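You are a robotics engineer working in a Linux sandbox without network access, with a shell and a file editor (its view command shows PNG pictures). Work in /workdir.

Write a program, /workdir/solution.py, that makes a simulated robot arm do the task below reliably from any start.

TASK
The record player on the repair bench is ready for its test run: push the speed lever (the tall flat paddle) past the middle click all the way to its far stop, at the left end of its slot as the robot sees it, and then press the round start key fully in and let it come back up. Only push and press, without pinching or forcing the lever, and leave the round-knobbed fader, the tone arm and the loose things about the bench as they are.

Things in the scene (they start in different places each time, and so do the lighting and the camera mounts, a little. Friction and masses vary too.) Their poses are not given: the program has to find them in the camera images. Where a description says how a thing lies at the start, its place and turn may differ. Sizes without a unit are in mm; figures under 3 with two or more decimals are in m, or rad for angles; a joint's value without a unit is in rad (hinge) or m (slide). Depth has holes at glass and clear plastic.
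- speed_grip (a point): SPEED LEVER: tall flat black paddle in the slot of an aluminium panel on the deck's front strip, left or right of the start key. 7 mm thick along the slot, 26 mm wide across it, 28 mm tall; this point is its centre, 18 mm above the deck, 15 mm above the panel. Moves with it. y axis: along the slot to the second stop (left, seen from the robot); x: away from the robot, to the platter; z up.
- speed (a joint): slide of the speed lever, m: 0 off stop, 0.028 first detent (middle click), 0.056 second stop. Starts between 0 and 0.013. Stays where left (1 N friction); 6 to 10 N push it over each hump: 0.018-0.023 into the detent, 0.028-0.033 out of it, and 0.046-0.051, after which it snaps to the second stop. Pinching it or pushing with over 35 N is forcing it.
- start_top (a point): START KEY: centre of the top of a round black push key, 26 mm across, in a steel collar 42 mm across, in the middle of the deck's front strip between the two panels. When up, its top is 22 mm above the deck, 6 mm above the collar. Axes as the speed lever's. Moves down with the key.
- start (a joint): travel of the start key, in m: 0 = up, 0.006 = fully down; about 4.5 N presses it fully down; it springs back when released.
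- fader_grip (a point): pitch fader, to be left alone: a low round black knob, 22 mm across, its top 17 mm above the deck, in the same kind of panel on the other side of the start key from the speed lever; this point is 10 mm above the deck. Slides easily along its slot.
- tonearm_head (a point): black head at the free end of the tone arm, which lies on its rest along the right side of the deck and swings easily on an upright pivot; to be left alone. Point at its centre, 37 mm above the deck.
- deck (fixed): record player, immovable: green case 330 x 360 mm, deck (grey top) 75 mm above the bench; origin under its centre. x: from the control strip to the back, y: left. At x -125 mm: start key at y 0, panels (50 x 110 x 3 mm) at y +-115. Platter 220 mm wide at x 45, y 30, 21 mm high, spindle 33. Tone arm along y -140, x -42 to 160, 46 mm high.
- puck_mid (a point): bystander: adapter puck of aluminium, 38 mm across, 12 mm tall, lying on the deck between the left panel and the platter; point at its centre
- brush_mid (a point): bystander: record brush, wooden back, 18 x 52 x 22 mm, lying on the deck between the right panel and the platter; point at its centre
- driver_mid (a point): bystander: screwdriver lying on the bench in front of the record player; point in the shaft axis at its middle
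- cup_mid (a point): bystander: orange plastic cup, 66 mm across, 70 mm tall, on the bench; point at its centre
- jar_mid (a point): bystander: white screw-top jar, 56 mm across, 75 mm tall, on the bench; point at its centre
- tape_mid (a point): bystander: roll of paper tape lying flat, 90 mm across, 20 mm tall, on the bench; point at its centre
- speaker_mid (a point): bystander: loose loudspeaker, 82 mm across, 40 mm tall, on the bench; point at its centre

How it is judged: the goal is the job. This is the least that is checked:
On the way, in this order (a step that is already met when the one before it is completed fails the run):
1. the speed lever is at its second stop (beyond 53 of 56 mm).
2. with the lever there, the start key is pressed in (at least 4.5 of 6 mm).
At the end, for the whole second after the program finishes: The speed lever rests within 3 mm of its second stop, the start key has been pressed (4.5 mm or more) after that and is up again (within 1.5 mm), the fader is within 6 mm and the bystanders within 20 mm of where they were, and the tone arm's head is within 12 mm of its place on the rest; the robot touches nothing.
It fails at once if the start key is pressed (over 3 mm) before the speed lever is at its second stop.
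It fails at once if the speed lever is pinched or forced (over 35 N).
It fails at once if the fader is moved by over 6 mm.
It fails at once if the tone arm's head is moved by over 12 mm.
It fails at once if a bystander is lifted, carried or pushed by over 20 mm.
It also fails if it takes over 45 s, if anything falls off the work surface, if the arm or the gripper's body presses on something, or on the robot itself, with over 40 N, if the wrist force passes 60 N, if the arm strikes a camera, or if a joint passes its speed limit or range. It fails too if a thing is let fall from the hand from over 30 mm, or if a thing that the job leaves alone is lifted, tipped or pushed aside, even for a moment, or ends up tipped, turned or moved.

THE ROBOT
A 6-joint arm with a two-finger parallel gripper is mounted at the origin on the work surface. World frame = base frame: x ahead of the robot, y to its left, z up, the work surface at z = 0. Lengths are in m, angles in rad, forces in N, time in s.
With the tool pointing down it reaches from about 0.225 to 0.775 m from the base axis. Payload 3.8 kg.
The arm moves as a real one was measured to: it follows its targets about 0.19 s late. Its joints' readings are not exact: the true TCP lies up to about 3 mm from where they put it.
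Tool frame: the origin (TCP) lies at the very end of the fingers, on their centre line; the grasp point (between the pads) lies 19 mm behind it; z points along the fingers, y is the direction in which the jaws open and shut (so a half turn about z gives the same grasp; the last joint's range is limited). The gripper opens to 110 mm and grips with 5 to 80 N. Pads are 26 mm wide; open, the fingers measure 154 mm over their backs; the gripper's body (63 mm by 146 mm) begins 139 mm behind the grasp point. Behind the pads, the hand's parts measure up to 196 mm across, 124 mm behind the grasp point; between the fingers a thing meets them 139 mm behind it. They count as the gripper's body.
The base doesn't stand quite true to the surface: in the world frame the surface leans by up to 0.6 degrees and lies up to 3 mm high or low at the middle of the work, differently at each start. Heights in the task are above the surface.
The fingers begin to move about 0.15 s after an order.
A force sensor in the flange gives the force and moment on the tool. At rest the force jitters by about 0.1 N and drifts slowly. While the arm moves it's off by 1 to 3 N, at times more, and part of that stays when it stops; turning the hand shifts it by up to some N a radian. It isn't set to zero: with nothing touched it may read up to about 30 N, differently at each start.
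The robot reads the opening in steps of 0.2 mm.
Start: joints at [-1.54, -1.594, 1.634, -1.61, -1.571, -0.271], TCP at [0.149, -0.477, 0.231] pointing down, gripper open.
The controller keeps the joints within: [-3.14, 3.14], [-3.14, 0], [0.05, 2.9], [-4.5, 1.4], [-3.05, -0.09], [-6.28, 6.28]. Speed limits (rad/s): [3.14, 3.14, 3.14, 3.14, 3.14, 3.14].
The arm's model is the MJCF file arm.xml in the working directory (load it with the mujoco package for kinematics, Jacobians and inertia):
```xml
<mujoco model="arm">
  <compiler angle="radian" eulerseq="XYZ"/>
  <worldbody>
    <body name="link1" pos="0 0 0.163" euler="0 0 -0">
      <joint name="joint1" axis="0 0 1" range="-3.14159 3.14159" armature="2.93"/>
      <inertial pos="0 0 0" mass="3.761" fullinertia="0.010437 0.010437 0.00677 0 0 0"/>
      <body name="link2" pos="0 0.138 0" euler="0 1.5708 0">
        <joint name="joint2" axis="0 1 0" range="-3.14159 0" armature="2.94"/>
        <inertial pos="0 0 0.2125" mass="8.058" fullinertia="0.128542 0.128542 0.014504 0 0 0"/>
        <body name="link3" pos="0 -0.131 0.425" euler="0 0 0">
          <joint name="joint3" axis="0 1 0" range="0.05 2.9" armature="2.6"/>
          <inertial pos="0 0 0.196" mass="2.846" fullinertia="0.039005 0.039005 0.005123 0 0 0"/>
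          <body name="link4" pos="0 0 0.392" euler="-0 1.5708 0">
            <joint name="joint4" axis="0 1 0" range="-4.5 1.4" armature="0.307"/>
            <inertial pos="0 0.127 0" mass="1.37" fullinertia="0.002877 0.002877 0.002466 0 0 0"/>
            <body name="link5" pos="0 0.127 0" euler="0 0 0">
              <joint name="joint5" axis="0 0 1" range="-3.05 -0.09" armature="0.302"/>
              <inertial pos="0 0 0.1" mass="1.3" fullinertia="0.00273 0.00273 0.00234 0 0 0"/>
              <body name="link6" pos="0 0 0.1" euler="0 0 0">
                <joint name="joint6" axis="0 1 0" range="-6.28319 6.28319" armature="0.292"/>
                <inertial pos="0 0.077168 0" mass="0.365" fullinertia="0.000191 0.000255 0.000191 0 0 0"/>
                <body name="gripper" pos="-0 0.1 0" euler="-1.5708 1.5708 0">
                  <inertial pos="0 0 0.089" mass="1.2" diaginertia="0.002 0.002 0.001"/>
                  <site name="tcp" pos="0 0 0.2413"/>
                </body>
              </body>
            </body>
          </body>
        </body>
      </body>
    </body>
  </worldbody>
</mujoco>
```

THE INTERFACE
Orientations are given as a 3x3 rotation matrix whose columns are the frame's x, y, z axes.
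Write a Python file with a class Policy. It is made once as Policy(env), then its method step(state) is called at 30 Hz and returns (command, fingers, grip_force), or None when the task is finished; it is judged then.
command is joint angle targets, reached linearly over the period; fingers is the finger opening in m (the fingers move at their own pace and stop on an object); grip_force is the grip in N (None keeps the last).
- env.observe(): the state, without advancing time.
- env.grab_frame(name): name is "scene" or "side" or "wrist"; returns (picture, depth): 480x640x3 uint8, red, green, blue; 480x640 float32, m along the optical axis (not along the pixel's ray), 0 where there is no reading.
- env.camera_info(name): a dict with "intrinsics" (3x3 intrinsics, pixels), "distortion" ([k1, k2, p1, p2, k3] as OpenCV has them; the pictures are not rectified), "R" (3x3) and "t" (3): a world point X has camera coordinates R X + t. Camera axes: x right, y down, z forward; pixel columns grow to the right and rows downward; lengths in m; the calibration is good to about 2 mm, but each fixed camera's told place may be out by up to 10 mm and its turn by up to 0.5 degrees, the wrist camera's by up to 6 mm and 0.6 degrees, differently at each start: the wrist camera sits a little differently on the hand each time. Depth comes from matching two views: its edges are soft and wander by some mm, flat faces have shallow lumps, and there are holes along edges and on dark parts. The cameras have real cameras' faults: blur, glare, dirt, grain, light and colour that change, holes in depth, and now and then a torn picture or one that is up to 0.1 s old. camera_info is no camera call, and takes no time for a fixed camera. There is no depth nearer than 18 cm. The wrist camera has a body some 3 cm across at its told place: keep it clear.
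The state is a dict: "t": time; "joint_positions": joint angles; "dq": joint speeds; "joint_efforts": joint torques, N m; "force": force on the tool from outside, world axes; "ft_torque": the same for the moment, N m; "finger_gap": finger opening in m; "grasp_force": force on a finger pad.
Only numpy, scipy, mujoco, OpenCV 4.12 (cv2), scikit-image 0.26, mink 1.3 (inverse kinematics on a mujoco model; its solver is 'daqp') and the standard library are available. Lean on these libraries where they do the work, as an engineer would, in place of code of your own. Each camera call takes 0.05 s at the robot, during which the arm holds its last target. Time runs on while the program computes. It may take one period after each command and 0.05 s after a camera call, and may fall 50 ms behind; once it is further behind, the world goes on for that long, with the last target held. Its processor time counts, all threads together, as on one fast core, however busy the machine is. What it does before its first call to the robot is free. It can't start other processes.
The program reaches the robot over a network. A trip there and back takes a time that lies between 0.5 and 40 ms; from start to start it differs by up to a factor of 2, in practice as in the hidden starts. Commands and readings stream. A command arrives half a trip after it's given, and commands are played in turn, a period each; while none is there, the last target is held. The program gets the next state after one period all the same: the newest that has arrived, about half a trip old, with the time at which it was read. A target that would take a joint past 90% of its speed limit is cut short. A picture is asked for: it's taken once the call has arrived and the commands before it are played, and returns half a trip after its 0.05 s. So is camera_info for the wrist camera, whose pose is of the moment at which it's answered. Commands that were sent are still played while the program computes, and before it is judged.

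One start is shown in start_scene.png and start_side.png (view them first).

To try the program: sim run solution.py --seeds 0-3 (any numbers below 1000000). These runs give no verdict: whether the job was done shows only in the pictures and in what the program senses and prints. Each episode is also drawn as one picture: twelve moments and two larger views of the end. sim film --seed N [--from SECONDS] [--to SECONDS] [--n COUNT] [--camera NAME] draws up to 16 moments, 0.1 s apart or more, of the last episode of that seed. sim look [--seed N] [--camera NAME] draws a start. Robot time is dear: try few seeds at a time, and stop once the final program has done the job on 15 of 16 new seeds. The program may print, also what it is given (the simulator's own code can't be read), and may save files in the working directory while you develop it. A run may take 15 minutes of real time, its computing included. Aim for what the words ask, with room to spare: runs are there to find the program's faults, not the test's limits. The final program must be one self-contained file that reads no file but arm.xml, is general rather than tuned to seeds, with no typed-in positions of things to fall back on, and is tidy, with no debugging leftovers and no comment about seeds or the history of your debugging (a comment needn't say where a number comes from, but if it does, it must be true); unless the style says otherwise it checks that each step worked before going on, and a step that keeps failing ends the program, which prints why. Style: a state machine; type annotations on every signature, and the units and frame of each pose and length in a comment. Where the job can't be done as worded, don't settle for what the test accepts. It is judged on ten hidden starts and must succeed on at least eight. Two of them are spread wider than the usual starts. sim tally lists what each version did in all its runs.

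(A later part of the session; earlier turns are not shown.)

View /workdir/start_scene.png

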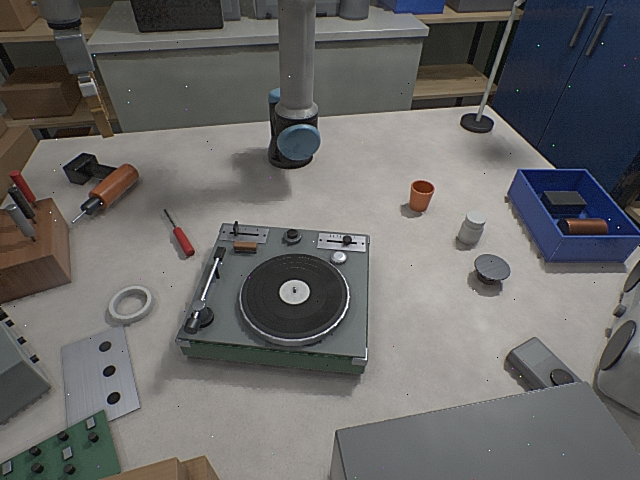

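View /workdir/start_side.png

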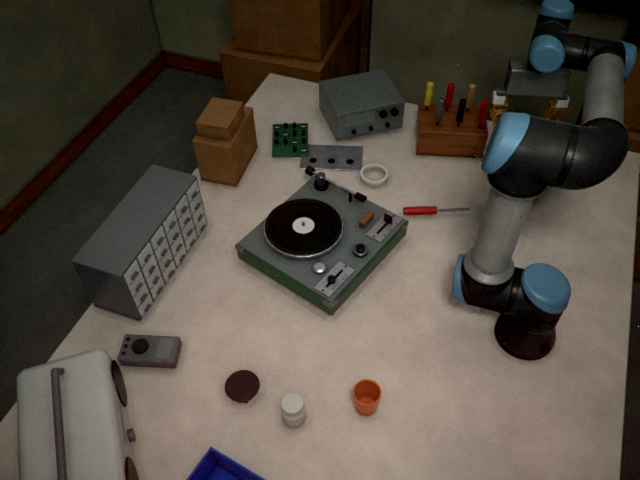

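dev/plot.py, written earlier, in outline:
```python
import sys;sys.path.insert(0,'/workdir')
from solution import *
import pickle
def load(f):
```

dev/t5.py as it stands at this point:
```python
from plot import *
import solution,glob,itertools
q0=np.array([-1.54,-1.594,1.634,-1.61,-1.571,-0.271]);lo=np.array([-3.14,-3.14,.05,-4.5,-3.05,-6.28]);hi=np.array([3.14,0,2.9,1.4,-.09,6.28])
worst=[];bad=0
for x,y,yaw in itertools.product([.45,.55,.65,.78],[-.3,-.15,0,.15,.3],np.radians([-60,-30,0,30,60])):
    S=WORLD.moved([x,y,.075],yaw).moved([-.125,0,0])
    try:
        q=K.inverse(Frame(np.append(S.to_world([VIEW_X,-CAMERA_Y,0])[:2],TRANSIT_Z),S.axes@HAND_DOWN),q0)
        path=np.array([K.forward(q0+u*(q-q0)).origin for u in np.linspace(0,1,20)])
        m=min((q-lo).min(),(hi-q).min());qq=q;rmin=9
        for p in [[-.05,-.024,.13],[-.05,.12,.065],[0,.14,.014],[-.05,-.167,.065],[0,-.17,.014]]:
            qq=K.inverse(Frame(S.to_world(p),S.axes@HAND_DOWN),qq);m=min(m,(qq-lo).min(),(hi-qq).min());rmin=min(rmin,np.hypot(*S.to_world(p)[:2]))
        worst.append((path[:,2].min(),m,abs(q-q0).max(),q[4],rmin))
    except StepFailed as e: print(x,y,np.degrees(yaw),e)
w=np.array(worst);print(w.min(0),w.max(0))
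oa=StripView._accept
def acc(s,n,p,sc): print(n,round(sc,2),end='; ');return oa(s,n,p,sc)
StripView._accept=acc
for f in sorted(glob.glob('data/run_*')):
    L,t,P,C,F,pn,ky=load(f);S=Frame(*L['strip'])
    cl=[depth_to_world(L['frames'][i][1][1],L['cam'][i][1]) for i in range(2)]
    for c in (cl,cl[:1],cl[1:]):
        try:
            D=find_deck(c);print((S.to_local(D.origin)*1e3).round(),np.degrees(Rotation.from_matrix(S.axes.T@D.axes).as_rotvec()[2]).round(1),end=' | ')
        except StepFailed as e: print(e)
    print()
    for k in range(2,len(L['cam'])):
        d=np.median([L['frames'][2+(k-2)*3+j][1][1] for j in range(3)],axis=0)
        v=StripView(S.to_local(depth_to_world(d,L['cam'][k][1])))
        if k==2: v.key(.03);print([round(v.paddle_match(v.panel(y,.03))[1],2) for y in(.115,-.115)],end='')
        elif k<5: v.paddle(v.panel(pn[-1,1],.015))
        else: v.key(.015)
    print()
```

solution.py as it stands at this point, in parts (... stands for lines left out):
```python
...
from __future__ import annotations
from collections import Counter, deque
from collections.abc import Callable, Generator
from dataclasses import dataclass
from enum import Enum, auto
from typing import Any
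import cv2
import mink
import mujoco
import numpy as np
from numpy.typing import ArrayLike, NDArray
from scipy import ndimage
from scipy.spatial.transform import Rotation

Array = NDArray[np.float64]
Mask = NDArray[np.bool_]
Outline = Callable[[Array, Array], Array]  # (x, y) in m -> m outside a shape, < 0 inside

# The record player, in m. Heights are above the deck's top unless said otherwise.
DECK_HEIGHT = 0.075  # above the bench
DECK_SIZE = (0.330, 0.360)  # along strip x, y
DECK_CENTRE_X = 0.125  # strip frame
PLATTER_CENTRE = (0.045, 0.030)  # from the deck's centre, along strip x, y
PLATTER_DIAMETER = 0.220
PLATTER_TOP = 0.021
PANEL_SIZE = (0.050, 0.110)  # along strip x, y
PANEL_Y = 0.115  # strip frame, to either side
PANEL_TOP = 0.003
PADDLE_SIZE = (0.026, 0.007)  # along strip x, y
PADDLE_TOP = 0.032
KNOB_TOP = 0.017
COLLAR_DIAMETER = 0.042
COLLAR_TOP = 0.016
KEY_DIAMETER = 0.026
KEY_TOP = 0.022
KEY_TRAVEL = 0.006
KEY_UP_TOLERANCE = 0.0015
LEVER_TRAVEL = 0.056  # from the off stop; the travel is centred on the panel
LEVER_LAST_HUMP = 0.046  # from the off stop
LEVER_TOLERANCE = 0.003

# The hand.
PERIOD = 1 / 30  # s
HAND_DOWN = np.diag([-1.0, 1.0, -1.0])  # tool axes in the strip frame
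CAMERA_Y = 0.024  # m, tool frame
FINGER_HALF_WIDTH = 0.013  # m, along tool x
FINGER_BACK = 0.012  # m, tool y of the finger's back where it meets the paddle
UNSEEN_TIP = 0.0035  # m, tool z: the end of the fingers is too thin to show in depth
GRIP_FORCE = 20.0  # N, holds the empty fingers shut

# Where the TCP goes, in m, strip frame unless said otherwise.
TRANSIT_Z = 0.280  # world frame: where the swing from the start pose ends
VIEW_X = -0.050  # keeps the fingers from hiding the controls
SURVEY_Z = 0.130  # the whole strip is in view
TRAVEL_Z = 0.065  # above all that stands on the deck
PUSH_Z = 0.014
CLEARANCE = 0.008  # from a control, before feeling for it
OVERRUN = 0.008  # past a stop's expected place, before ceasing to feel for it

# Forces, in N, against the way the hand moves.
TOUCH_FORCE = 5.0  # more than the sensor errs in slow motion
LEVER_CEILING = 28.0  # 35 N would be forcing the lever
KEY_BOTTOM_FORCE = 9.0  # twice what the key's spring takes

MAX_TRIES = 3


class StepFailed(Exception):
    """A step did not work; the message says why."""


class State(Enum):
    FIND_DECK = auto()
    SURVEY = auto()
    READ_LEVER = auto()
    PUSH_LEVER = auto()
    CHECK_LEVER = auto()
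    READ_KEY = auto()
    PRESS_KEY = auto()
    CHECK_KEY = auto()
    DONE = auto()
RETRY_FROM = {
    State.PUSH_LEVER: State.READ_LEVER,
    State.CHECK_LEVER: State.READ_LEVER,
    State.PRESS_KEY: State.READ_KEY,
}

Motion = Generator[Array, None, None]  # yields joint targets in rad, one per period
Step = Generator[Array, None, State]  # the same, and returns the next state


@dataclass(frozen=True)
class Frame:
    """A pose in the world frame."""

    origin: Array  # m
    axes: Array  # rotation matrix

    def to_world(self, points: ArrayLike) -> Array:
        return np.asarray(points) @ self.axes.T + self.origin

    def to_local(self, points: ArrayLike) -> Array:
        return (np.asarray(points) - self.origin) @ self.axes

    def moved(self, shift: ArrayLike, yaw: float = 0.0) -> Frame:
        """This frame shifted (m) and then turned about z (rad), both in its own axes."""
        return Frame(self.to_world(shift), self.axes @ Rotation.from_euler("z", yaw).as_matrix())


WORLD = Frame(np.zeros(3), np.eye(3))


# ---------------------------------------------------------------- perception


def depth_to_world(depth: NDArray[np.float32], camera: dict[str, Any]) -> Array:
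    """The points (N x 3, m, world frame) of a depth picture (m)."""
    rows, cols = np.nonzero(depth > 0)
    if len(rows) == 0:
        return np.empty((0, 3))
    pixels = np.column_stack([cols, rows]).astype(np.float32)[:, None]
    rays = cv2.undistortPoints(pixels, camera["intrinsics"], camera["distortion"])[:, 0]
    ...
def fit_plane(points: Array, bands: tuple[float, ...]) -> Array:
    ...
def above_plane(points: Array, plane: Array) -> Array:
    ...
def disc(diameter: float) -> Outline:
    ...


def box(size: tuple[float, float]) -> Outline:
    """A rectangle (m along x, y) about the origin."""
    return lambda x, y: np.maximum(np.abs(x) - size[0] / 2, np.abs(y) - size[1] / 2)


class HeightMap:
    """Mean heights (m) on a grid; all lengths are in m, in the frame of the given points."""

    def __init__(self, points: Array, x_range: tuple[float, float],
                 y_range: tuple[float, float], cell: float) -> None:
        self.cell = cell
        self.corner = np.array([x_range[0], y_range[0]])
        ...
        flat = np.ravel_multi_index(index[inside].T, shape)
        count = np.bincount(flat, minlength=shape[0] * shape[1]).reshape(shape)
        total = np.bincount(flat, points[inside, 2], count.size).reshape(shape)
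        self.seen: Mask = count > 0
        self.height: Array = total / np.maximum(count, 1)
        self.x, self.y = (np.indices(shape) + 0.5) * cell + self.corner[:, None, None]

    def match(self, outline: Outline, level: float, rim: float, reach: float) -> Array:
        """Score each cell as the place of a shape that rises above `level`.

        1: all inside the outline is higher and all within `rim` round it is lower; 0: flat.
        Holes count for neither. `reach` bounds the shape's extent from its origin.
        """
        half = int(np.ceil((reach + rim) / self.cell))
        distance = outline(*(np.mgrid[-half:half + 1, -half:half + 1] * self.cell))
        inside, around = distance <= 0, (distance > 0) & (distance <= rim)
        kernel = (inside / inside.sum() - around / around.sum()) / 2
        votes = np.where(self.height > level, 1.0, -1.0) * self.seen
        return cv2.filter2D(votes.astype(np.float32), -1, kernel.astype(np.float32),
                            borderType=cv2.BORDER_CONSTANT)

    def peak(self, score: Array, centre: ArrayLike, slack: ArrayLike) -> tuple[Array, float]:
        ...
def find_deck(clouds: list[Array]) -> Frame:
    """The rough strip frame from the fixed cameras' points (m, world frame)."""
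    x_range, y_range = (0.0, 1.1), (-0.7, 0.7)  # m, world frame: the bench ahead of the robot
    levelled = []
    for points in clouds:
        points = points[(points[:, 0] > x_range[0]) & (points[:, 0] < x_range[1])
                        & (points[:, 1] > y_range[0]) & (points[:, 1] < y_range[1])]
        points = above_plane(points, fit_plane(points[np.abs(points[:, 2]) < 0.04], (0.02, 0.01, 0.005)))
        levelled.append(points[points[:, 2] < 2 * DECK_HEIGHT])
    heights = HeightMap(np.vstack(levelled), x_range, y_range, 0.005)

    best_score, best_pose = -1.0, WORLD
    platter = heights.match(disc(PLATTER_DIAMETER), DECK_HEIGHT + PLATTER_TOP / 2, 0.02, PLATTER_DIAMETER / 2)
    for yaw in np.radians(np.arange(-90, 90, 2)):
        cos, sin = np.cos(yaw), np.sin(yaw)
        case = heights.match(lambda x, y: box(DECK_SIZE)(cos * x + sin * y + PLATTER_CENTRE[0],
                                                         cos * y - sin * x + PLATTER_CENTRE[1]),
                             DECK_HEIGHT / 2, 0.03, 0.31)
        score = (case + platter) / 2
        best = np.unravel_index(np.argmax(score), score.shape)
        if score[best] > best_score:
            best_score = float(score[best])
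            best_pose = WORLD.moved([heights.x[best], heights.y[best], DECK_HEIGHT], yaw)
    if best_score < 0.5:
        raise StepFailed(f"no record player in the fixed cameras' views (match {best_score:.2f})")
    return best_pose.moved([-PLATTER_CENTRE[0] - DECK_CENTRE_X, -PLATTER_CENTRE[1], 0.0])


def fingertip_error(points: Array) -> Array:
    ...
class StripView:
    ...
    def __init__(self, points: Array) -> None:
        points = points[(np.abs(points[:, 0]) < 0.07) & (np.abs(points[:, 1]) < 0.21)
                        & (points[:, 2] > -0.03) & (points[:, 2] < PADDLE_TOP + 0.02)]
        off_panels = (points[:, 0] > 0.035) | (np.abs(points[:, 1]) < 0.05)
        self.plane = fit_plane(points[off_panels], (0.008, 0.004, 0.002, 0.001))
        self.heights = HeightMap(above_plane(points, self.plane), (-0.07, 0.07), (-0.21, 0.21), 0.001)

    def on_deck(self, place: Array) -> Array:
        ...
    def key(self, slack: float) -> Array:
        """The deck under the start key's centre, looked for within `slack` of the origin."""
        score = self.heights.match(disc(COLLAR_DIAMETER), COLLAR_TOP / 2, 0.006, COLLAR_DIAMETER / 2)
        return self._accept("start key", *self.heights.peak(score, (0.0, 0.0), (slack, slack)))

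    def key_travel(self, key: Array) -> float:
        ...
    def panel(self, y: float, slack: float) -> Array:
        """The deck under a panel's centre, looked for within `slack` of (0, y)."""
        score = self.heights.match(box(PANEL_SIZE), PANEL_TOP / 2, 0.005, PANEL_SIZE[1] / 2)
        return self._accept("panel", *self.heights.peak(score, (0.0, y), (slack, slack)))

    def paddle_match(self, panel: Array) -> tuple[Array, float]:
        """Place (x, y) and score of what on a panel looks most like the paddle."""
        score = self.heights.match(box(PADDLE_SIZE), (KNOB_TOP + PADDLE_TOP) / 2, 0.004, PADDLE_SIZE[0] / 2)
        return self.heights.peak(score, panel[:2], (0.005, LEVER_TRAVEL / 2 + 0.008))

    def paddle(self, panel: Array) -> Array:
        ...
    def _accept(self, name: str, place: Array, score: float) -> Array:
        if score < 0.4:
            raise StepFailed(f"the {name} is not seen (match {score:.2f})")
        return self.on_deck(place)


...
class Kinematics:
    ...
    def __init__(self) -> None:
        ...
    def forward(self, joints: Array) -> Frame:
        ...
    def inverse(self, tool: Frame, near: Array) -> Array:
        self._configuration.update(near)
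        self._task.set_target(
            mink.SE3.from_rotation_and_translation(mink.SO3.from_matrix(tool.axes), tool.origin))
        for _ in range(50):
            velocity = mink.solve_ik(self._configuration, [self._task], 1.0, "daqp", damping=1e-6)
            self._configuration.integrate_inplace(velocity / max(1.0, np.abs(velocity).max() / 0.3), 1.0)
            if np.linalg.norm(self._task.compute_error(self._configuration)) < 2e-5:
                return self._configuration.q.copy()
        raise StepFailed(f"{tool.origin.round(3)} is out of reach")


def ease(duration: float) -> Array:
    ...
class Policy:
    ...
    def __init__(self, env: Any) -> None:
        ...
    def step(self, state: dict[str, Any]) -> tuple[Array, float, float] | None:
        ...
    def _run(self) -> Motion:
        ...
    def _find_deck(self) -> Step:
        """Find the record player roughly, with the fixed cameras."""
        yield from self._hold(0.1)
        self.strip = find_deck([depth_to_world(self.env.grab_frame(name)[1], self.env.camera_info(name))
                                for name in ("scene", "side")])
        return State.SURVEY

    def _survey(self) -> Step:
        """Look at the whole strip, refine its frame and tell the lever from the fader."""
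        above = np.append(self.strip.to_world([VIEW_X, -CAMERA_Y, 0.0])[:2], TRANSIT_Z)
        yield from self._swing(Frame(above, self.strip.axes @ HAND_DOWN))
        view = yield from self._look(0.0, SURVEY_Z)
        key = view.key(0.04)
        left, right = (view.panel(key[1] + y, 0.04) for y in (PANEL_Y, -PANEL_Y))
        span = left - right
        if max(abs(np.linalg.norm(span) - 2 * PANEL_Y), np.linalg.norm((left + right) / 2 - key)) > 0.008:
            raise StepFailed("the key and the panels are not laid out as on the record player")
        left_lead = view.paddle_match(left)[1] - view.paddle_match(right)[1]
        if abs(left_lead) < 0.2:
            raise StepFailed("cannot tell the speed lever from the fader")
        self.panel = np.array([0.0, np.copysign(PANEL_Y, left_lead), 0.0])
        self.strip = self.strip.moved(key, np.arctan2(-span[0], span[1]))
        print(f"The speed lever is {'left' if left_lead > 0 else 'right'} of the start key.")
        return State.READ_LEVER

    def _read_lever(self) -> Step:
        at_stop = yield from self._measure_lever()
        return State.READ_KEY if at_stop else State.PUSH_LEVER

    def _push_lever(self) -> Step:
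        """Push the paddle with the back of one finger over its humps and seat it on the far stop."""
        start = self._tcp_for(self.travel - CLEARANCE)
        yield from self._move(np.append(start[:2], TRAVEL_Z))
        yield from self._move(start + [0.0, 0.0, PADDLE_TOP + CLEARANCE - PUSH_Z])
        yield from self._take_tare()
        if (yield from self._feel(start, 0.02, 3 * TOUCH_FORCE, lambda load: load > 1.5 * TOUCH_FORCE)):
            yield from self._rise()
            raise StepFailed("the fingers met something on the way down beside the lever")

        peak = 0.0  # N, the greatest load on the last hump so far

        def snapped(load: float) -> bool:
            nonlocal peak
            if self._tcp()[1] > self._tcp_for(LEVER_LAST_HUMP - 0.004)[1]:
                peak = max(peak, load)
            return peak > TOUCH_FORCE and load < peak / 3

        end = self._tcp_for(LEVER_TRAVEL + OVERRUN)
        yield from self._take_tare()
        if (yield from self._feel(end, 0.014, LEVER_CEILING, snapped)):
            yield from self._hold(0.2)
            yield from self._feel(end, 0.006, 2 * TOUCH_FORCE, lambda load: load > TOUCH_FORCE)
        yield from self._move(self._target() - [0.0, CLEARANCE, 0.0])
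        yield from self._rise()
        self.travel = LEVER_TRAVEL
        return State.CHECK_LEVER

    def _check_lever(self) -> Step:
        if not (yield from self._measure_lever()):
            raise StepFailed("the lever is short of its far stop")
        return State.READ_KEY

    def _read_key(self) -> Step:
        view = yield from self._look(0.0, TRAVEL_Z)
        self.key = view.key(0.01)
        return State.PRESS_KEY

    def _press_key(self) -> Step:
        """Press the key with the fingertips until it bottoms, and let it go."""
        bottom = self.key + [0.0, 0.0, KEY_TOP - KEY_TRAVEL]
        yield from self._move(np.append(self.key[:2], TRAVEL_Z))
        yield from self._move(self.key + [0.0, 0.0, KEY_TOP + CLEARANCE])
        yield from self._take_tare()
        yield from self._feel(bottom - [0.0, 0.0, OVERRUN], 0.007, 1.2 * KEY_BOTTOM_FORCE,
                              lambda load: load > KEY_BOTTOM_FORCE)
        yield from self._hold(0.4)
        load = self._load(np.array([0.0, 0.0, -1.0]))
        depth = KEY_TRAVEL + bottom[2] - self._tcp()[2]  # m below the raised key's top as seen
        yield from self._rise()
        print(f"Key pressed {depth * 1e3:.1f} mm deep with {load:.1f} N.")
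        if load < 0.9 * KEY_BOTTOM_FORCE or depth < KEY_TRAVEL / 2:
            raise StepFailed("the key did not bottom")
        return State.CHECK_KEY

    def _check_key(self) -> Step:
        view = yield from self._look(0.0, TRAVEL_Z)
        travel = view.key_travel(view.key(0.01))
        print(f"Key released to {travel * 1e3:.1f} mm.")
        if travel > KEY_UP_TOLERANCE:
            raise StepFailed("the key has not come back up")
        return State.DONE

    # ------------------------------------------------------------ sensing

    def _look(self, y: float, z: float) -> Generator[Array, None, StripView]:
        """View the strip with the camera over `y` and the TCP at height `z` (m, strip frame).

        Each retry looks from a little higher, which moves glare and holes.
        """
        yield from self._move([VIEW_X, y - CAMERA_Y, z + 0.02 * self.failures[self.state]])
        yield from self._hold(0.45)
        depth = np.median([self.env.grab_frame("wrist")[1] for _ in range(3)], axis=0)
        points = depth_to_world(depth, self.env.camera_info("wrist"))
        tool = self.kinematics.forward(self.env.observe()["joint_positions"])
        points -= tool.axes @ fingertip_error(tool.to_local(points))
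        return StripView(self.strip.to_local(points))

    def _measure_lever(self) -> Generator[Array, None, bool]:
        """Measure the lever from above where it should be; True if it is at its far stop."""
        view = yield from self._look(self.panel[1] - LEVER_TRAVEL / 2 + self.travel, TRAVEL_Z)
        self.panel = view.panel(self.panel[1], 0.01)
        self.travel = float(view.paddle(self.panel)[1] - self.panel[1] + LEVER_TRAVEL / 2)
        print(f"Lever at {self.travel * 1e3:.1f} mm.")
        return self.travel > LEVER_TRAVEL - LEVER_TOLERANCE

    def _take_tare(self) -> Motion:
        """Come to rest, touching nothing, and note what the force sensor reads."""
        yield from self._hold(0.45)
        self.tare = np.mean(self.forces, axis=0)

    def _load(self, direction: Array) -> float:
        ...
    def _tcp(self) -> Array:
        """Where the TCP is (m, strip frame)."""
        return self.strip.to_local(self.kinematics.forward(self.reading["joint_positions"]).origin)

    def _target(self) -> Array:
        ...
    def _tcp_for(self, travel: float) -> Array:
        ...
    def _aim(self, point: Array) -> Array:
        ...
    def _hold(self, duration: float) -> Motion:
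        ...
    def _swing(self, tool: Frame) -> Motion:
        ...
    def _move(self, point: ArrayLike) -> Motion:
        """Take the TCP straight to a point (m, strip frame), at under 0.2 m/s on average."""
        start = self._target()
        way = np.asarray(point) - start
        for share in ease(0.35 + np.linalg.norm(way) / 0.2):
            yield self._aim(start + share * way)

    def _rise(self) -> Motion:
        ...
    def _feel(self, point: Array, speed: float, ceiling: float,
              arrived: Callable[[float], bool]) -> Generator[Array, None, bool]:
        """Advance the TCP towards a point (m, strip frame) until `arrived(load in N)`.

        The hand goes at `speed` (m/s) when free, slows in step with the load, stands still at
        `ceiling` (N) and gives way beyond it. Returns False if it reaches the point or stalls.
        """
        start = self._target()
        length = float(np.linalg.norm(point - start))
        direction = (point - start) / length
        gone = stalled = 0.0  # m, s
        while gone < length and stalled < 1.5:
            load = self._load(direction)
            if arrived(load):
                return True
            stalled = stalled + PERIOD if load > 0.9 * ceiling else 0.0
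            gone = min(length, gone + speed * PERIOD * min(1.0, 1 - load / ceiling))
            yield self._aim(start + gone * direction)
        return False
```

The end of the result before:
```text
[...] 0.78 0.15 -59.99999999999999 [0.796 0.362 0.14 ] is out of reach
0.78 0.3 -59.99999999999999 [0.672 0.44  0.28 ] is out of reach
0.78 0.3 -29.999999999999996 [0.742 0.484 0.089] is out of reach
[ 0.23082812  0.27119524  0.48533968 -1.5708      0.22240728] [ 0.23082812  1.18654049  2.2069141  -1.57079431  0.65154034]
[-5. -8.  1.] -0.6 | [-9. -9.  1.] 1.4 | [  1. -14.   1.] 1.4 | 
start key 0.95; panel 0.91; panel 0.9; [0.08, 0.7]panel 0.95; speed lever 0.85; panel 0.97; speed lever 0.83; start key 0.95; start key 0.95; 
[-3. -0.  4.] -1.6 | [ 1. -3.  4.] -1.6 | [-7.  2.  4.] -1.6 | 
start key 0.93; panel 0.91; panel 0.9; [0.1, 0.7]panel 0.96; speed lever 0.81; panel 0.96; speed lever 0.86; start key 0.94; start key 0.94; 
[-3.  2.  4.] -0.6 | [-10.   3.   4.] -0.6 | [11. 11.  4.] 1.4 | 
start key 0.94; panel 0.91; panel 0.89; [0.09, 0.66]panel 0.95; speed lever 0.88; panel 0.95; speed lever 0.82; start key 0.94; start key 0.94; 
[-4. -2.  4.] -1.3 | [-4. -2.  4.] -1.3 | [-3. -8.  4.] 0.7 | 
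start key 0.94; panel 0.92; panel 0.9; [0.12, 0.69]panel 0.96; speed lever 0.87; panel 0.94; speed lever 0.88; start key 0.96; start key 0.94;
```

```bash
cd /workdir; python - <<'E'
s=open('solution.py').read()
def rep(a,b):
    global s
    assert s.count(a)==1,(s.count(a),a)
    s=s.replace(a,b)
rep("FINGER_BACK = 0.012 ","FINGER_BACK = 0.013 ")
rep("UNSEEN_TIP = 0.0035","UNSEEN_TIP = 0.0045")
rep('''LEVER_CEILING = 28.0  # 35 N would be forcing the lever
KEY_BOTTOM_FORCE = 9.0  # twice what the key's spring takes

MAX_TRIES = 3
''','''LEVER_CEILING = 29.0  # 35 N would be forcing the lever
KEY_BOTTOM_FORCE = 9.0  # twice what the key's spring takes

# Speeds of the TCP, in m/s.
MOVE_SPEED = 0.2  # on average, in free air
LOWER_SPEED = 0.020
PUSH_SPEED = 0.011
SEAT_SPEED = 0.006
PRESS_SPEED = 0.007

SETTLE_TIME = 0.45  # s, for the arm to catch up with its target
STALL_TIME = 1.5  # s, of pushing at nearly the ceiling force before giving up
MAX_TRIES = 3
''')
rep('''        if (yield from self._feel(start, 0.02, 3 * TOUCH_FORCE, lambda load: load > 1.5 * TOUCH_FORCE)):
''','''        blocked = yield from self._feel(start, LOWER_SPEED, 3 * TOUCH_FORCE,
                                        lambda load: load > 1.5 * TOUCH_FORCE)
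        if blocked:
''')
rep('''        peak = 0.0  # N, the greatest load on the last hump so far
''','''        hump_y = self._tcp_for(LEVER_LAST_HUMP - CLEARANCE / 2)[1]  # m, strip frame
        peak = 0.0  # N, the greatest load since the TCP passed hump_y
''')
rep("self._tcp()[1] > self._tcp_for(LEVER_LAST_HUMP - 0.004)[1]","self._tcp()[1] > hump_y")
rep("end, 0.014,","end, PUSH_SPEED,");rep("end, 0.006,","end, SEAT_SPEED,");rep("OVERRUN], 0.007,","OVERRUN], PRESS_SPEED,")
rep("            yield from self._hold(0.2)\n","            yield from self._hold(SETTLE_TIME / 2)\n")
s=s.replace("_hold(0.45)","_hold(SETTLE_TIME)").replace("_hold(0.4)","_hold(SETTLE_TIME)")
rep("stalled < 1.5","stalled < STALL_TIME")
rep("(m, strip frame), at under 0.2 m/s on average.","(m, strip frame).");rep("(way) / 0.2)","(way) / MOVE_SPEED)")
rep('''    def _read_lever(self) -> Step:
''','''    def _read_lever(self) -> Step:
        """See from close up where the lever stands."""
''')
rep('''    def _check_lever(self) -> Step:
''','''    def _check_lever(self) -> Step:
        """See that the lever rests at its far stop."""
''')
rep('''    def _read_key(self) -> Step:
''','''    def _read_key(self) -> Step:
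        """See from close up where the key is."""
''')
rep('''    def _check_key(self) -> Step:
''','''    def _check_key(self) -> Step:
        """See that the key has come back up."""
''')
rep("        start = self._tcp_for(self.travel - CLEARANCE)\n","        start = self._tcp_for(self.travel - CLEARANCE)  # m, strip frame\n")
rep("        end = self._tcp_for(LEVER_TRAVEL + OVERRUN)\n","        end = self._tcp_for(LEVER_TRAVEL + OVERRUN)  # m, strip frame\n")
rep("KEY_TOP - KEY_TRAVEL]\n","KEY_TOP - KEY_TRAVEL]  # m, strip frame\n")
rep('''        self.travel = LEVER_TRAVEL
''','''        self.travel = LEVER_TRAVEL  # where the next look expects it
''')
rep('''        above = np.append(self.strip.to_world([VIEW_X, -CAMERA_Y, 0.0])[:2], TRANSIT_Z)
''','''        above = self.strip.to_world([VIEW_X, -CAMERA_Y, 0.0])  # m, world frame
        above[2] = TRANSIT_Z
''')
rep('''        key = view.key(0.04)
        left, right = (view.panel(key[1] + y, 0.04) for y in (PANEL_Y, -PANEL_Y))
        span = left - right
        if max(abs(np.linalg.norm(span) - 2 * PANEL_Y), np.linalg.norm((left + right) / 2 - key)) > 0.008:
''','''        key = view.key(ROUGH_SLACK)  # m, in the rough strip frame, as are the panels
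        left, right = (view.panel(key[1] + y, ROUGH_SLACK) for y in (PANEL_Y, -PANEL_Y))
        span = left - right
        misfit = max(abs(np.linalg.norm(span) - 2 * PANEL_Y),
                     np.linalg.norm((left + right) / 2 - key))  # m
        if misfit > FINE_SLACK:
''')
s=s.replace("view.key(0.01)","view.key(FINE_SLACK)");rep("self.panel[1], 0.01)","self.panel[1], FINE_SLACK)")
rep('''# Forces, in N''','''# How far a control is looked for from its expected place, in m along strip x and y.
ROUGH_SLACK = 0.040  # by the fixed cameras
FINE_SLACK = 0.010  # by the wrist camera

# Forces, in N''')
rep("(0.005, LEVER_TRAVEL / 2 + 0.008))","(FINE_SLACK / 2, LEVER_TRAVEL / 2 + FINE_SLACK))")
rep('''        self.strip = find_deck([depth_to_world(self.env.grab_frame(name)[1], self.env.camera_info(name))
                                for name in ("scene", "side")])
''','''        clouds = [depth_to_world(self.env.grab_frame(name)[1], self.env.camera_info(name))
                  for name in ("scene", "side")]
        self.strip = find_deck(clouds)
''')
rep('''        points = above_plane(points, fit_plane(points[np.abs(points[:, 2]) < 0.04], (0.02, 0.01, 0.005)))
''','''        bench = fit_plane(points[np.abs(points[:, 2]) < DECK_HEIGHT / 2], (0.02, 0.01, 0.005))
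        points = above_plane(points, bench)
''')
a=s.index("    best_score, best_pose = -1.0, WORLD");b=s.index("        score = (case + platter) / 2")
s=s[:a]+'''    # Both shapes are placed by the platter's centre, so that their scores add up cell by cell.
    best_score, best_pose = -1.0, WORLD
    platter = heights.match(disc(PLATTER_DIAMETER), DECK_HEIGHT + PLATTER_TOP / 2, rim=0.02)
    for yaw in np.radians(np.arange(-90, 90, 2)):
        outline = box(DECK_SIZE, (-PLATTER_CENTRE[0], -PLATTER_CENTRE[1]), yaw)
        case = heights.match(outline, DECK_HEIGHT / 2, rim=0.03)
'''+s[b:]
a=s.index("def disc(");b=s.index("class HeightMap")
s=s[:a]+'''@dataclass(frozen=True)
class Outline:
    """A flat shape, in the axes of the height map in which it is looked for."""

    outside: Callable[[Array, Array], Array]  # (x, y) in m -> m outside the shape, < 0 inside
    reach: float  # m, no part of it is further from its origin


def disc(diameter: float) -> Outline:
    """A circle (m) about the origin."""
    return Outline(lambda x, y: np.hypot(x, y) - diameter / 2, diameter / 2)


def box(size: tuple[float, float], centre: tuple[float, float] = (0.0, 0.0),
        yaw: float = 0.0) -> Outline:
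    """A rectangle (m along x, y) about `centre` (m), then turned about the origin (rad)."""
    def outside(x: Array, y: Array) -> Array:
        along = np.cos(yaw) * x + np.sin(yaw) * y - centre[0]
        across = np.cos(yaw) * y - np.sin(yaw) * x - centre[1]
        return np.maximum(np.abs(along) - size[0] / 2, np.abs(across) - size[1] / 2)

    return Outline(outside, float(np.hypot(*size) / 2 + np.hypot(*centre)))


'''+s[b:]
rep("Outline = Callable[[Array, Array], Array]  # (x, y) in m -> m outside a shape, < 0 inside\n","")
rep("rim: float, reach: float) -> Array","rim: float) -> Array")
rep("Holes count for neither. `reach` bounds the shape's extent from its origin.","Holes count for neither.")
rep("(reach + rim)","(outline.reach + 1.5 * rim)");rep("distance = outline(*","distance = outline.outside(*")
rep("COLLAR_TOP / 2, 0.006, COLLAR_DIAMETER / 2)","COLLAR_TOP / 2, rim=0.006)")
rep("PANEL_TOP / 2, 0.005, PANEL_SIZE[1] / 2)","PANEL_TOP / 2, rim=0.005)")
rep("PADDLE_TOP) / 2, 0.004, PADDLE_SIZE[0] / 2)","PADDLE_TOP) / 2, rim=0.004)")
rep('''        points = points[(np.abs(points[:, 0]) < 0.07) & (np.abs(points[:, 1]) < 0.21)
                        & (points[:, 2] > -0.03) & (points[:, 2] < PADDLE_TOP + 0.02)]
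''','''        reach_x, reach_y = 0.07, 0.21  # of the mapped patch, from the key
        points = points[(np.abs(points[:, 0]) < reach_x) & (np.abs(points[:, 1]) < reach_y)
                        & (points[:, 2] > -0.03) & (points[:, 2] < PADDLE_TOP + 0.02)]
''')
rep('''HeightMap(above_plane(points, self.plane), (-0.07, 0.07), (-0.21, 0.21), 0.001)''','''HeightMap(above_plane(points, self.plane),
                                 (-reach_x, reach_x), (-reach_y, reach_y), cell=0.001)''')
rep("x_range, y_range, 0.005)","x_range, y_range, cell=0.005)")
rep('''            self._configuration.integrate_inplace(velocity / max(1.0, np.abs(velocity).max() / 0.3), 1.0)
''','''            share = 0.3 / max(0.3, np.abs(velocity).max())  # steps of 0.3 rad at most
            self._configuration.integrate_inplace(velocity, share)
''')
rep("Each retry looks from a little higher","Each retry looks from 0.02 m higher")
open('solution.py','w').write(s)
E
awk 'length>104' solution.py; python dev/t5.py | tail -9
cat > dev/t6.py <<'E'
from plot import *
import glob
for f in sorted(glob.glob('data/run_*')):
    L,t,P,C,F,pn,ky=load(f);S=Frame(*L['strip'])
    for k in range(2,6):
        im,d=L['frames'][2+(k-2)*3][1];g=cv2.GaussianBlur(im.mean(2),(0,0),1);d=d.copy()
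        ci=L['cam'][k][1];u=ci['intrinsics']@(ci['R']@S.to_world([0,0,.022])+ci['t']);u=(u[:2]/u[2]).astype(int)
        d[g<np.median(g[u[1]-8:u[1]+8,u[0]-8:u[0]+8])*1.25]=0
        v=StripView(S.to_local(depth_to_world(d,ci)))
        try:
          if k==2: print('holes %.2f'%(d[:240]==0).mean(),v.key(.03).round(4),[round(v.paddle_match(v.panel(y,.03))[1],2) for y in(.115,-.115)],end=' ')
          elif k<5: p=v.panel(pn[-1,1],.015);a,s=v.paddle_match(p);print(round((a[1]-p[1]+.028)*1e3,1),round(s,2),end='; ')
          else: print(v.key(.015).round(4))
        except StepFailed as e: print(e)
E
python dev/t6.py
cat > dev/exp2.py <<'E'

_B0=Policy
class Policy(_B0):
    n=0
    def _feel(self,point,speed,ceiling,arrived):
        if speed==PUSH_SPEED:
            self.n+=1
            if self.n==1: ceiling=16.0
            else: arrived=lambda load:False
        return (yield from super()._feel(point,speed,ceiling,arrived))
E
mkdir -p data/old; mv data/run_* data/old; (cat solution.py dev/exp2.py; echo TMAX=44.5; cat dev/wrap.py) > dev/logged.py; sim run dev/logged.py --seeds 6; python dev/plot.py data/run_*
```

View /workdir/m.png

```text
[ 0.23082812  0.27119524  0.48533968 -1.5708      0.22240728] [ 0.23082812  1.18654049  2.2069141  -1.57079431  0.65154034]
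[-5. -8.  1.] -0.6 | [-9. -9.  1.] 1.4 | [  1. -14.   1.] 1.4 | 
start key 0.95; panel 0.91; panel 0.9; [0.08, 0.7]panel 0.95; speed lever 0.85; panel 0.97; speed lever 0.83; start key 0.95; start key 0.95; 
[-3. -0.  4.] -1.6 | [ 1. -3.  4.] -1.6 | [-7.  2.  4.] -1.6 | 
start key 0.93; panel 0.91; panel 0.9; [0.1, 0.7]panel 0.96; speed lever 0.81; panel 0.96; speed lever 0.86; start key 0.94; start key 0.94; 
[-3.  2.  4.] -0.6 | [-10.   3.   4.] -0.6 | [11. 11.  4.] 1.4 | 
start key 0.94; panel 0.91; panel 0.89; [0.09, 0.66]panel 0.95; speed lever 0.88; panel 0.95; speed lever 0.82; start key 0.94; start key 0.94; 
[-4. -2.  4.] -1.3 | [-4. -2.  4.] -1.3 | [-3. -8.  4.] 0.7 | 
start key 0.94; panel 0.92; panel 0.9; [0.12, 0.69]panel 0.96; speed lever 0.87; panel 0.94; speed lever 0.88; start key 0.96; start key 0.94; 
holes 0.07 [ 0.0016 -0.0002 -0.0028] [0.2, 0.41] 10.3 0.43; 56.2 0.36; [ 0.001  -0.0006 -0.0025]
holes 0.10 [-0.0017  0.0039  0.0044] [0.1, 0.26] 4.7 0.24; 55.7 0.28; [-0.0016  0.0037  0.0044]
holes 0.11 [-0.0038 -0.0015  0.0021] [0.11, 0.26] 8.3 0.3; 56.0 0.26; [-0.0042 -0.0015  0.0019]
holes 0.13 [ 0.0005 -0.0001  0.0022] [0.18, 0.24] 7.9 0.26; 55.4 0.27; [ 0.0005 -0.0001  0.0025]
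seed 6: ran (28.68 s, 0.74 s of it while the program computed)
  peaks (forces smoothed over 0.04 s; joint_speed as a share of its limit): {'wrist_N': 16.81, 'joint_speed': 0.36}
  printed:
    The speed lever is left of the start key.
    Lever at 11.4 mm.
    Lever at 54.3 mm.
    Key pressed 7.1 mm deep with 15.9 N.
    Key released to 0.0 mm.
    Done: the lever is at its far stop, and the start key was pressed and is up again.
    /workdir/data/run_0.437_-0.097.pkl
seed 6 drawn, picture: /workdir/pics/film_13_6.png
1 run
```

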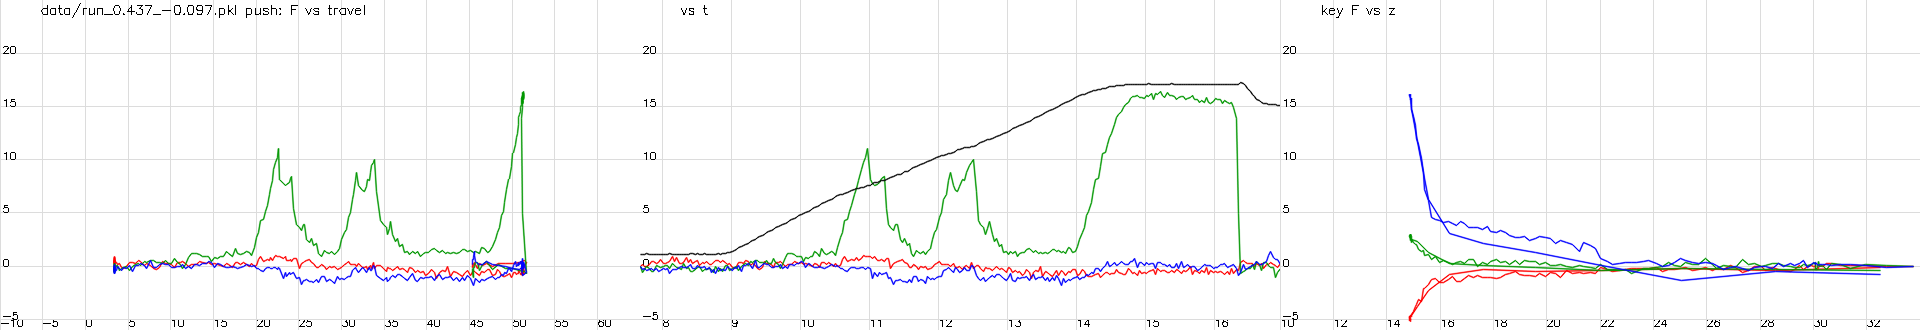

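```bash
cd /workdir; python - <<'E'
s=open('solution.py').read()
def rep(a,b):
    global s
    assert s.count(a)==1,(s.count(a),a)
    s=s.replace(a,b)
rep("LEVER_CEILING = 29.0  # 35 N would be forcing the lever","LEVER_CEILINGS = (18.0, 23.0, 28.0)  # each only if the lever stalls at the last; 35 is forcing it")
rep("STALL_TIME = 1.5","STALL_TIME = 1.0")
rep("OVERRUN = 0.008","OVERRUN = 0.010")
rep("LEVER_LAST_HUMP = 0.046  # from the off stop\nLEVER_TOLERANCE = 0.003","LEVER_LAST_HUMP = (0.046, 0.051)  # from the off stop\nLEVER_TOLERANCE = 0.002")
a=s.index("        hump_y = ");b=s.index("        yield from self._move(self._target() - [0.0, CLEARANCE")
s=s[:a]+'''        end = self._tcp_for(LEVER_TRAVEL + OVERRUN)  # m, strip frame
        yield from self._take_tare()
        if self.travel > LEVER_LAST_HUMP[1] or (yield from self._cross_humps(end)):
            yield from self._hold(SETTLE_TIME / 2)
            yield from self._feel(end, SEAT_SPEED, 2 * TOUCH_FORCE, lambda load: load > TOUCH_FORCE)
'''+s[b:]
rep('''    def _feel(self''','''    def _cross_humps(self, end: Array) -> Generator[Array, None, bool]:
        """Push the lever towards `end` (m, strip frame); True once it snaps off its last hump."""
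        hump_y = self._tcp_for(LEVER_LAST_HUMP[0] - CLEARANCE / 2)[1]  # m, strip frame
        peak = 0.0  # N, the greatest load since the TCP passed hump_y

        def snapped(load: float) -> bool:
            nonlocal peak
            if self._tcp()[1] > hump_y:
                peak = max(peak, load)
            return peak > TOUCH_FORCE and load < peak / 3

        for ceiling in LEVER_CEILINGS:
            if (yield from self._feel(end, PUSH_SPEED, ceiling, snapped)):
                return True
        return False

    def _feel(self''')
rep('''        direction = (point - start) / length
''','''        if length < 0.0002:  # m, already there
            return False
        direction = (point - start) / length
''')
rep('''        depth = np.median([self.env.grab_frame("wrist")[1] for _ in range(3)], axis=0)
''','''        _, median, highest = np.sort([self.env.grab_frame("wrist")[1] for _ in range(3)], axis=0)
        depth = np.where(median > 0, median, highest)  # m; a hole only where all three have one
''')
rep("if score < 0.4:","if score < 0.3:")
rep("abs(left_lead) < 0.2:","abs(left_lead) < 0.15:")
open('solution.py','w').write(s)
E
sed -i 's/if self.n==1: ceiling=16.0/if self.n<=3: ceiling=5.0+self.n*.01; point=self._tcp_for(0.012+self.n*.001)/' dev/exp2.py
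rm data/run_*; (cat solution.py dev/exp2.py; echo TMAX=44.5; cat dev/wrap.py) > dev/logged.py; sim run dev/logged.py --seeds 5; python dev/plot.py data/run_*
for s in $(seq 20 55); do sim look --seed $s --camera scene; done | sed 's/picture: //' > dev/looks.txt
python -c "
import cv2,numpy as np
ims=[cv2.putText(cv2.resize(cv2.imread(l.strip()),(320,240),interpolation=3),str(20+i),(5,20),0,.7,(0,255,255),2) for i,l in enumerate(open('dev/looks.txt'))]
cv2.imwrite('m2.png',np.vstack([np.hstack(ims[i:i+6]) for i in range(0,36,6)]))"
```

View /workdir/m.png

View /workdir/m2.png

```text
seed 5: ran (40.37 s, 0.87 s of it while the program computed)
  peaks (forces smoothed over 0.04 s; joint_speed as a share of its limit): {'wrist_N': 30.49, 'joint_speed': 0.45}
  printed:
    The speed lever is left of the start key.
    Lever at 10.1 mm.
    Lever at 14.0 mm.
    CHECK_LEVER failed: the lever is short of its far stop.
    Lever at 14.7 mm.
    Lever at 55.9 mm.
    Key pressed 6.8 mm deep with 15.2 N.
    Key released to -0.2 mm.
    Done: the lever is at its far stop, and the start key was pressed and is up again.
    /workdir/data/run_0.428_0.193.pkl
seed 5 drawn, picture: /workdir/pics/film_14_5.png
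1 run
```

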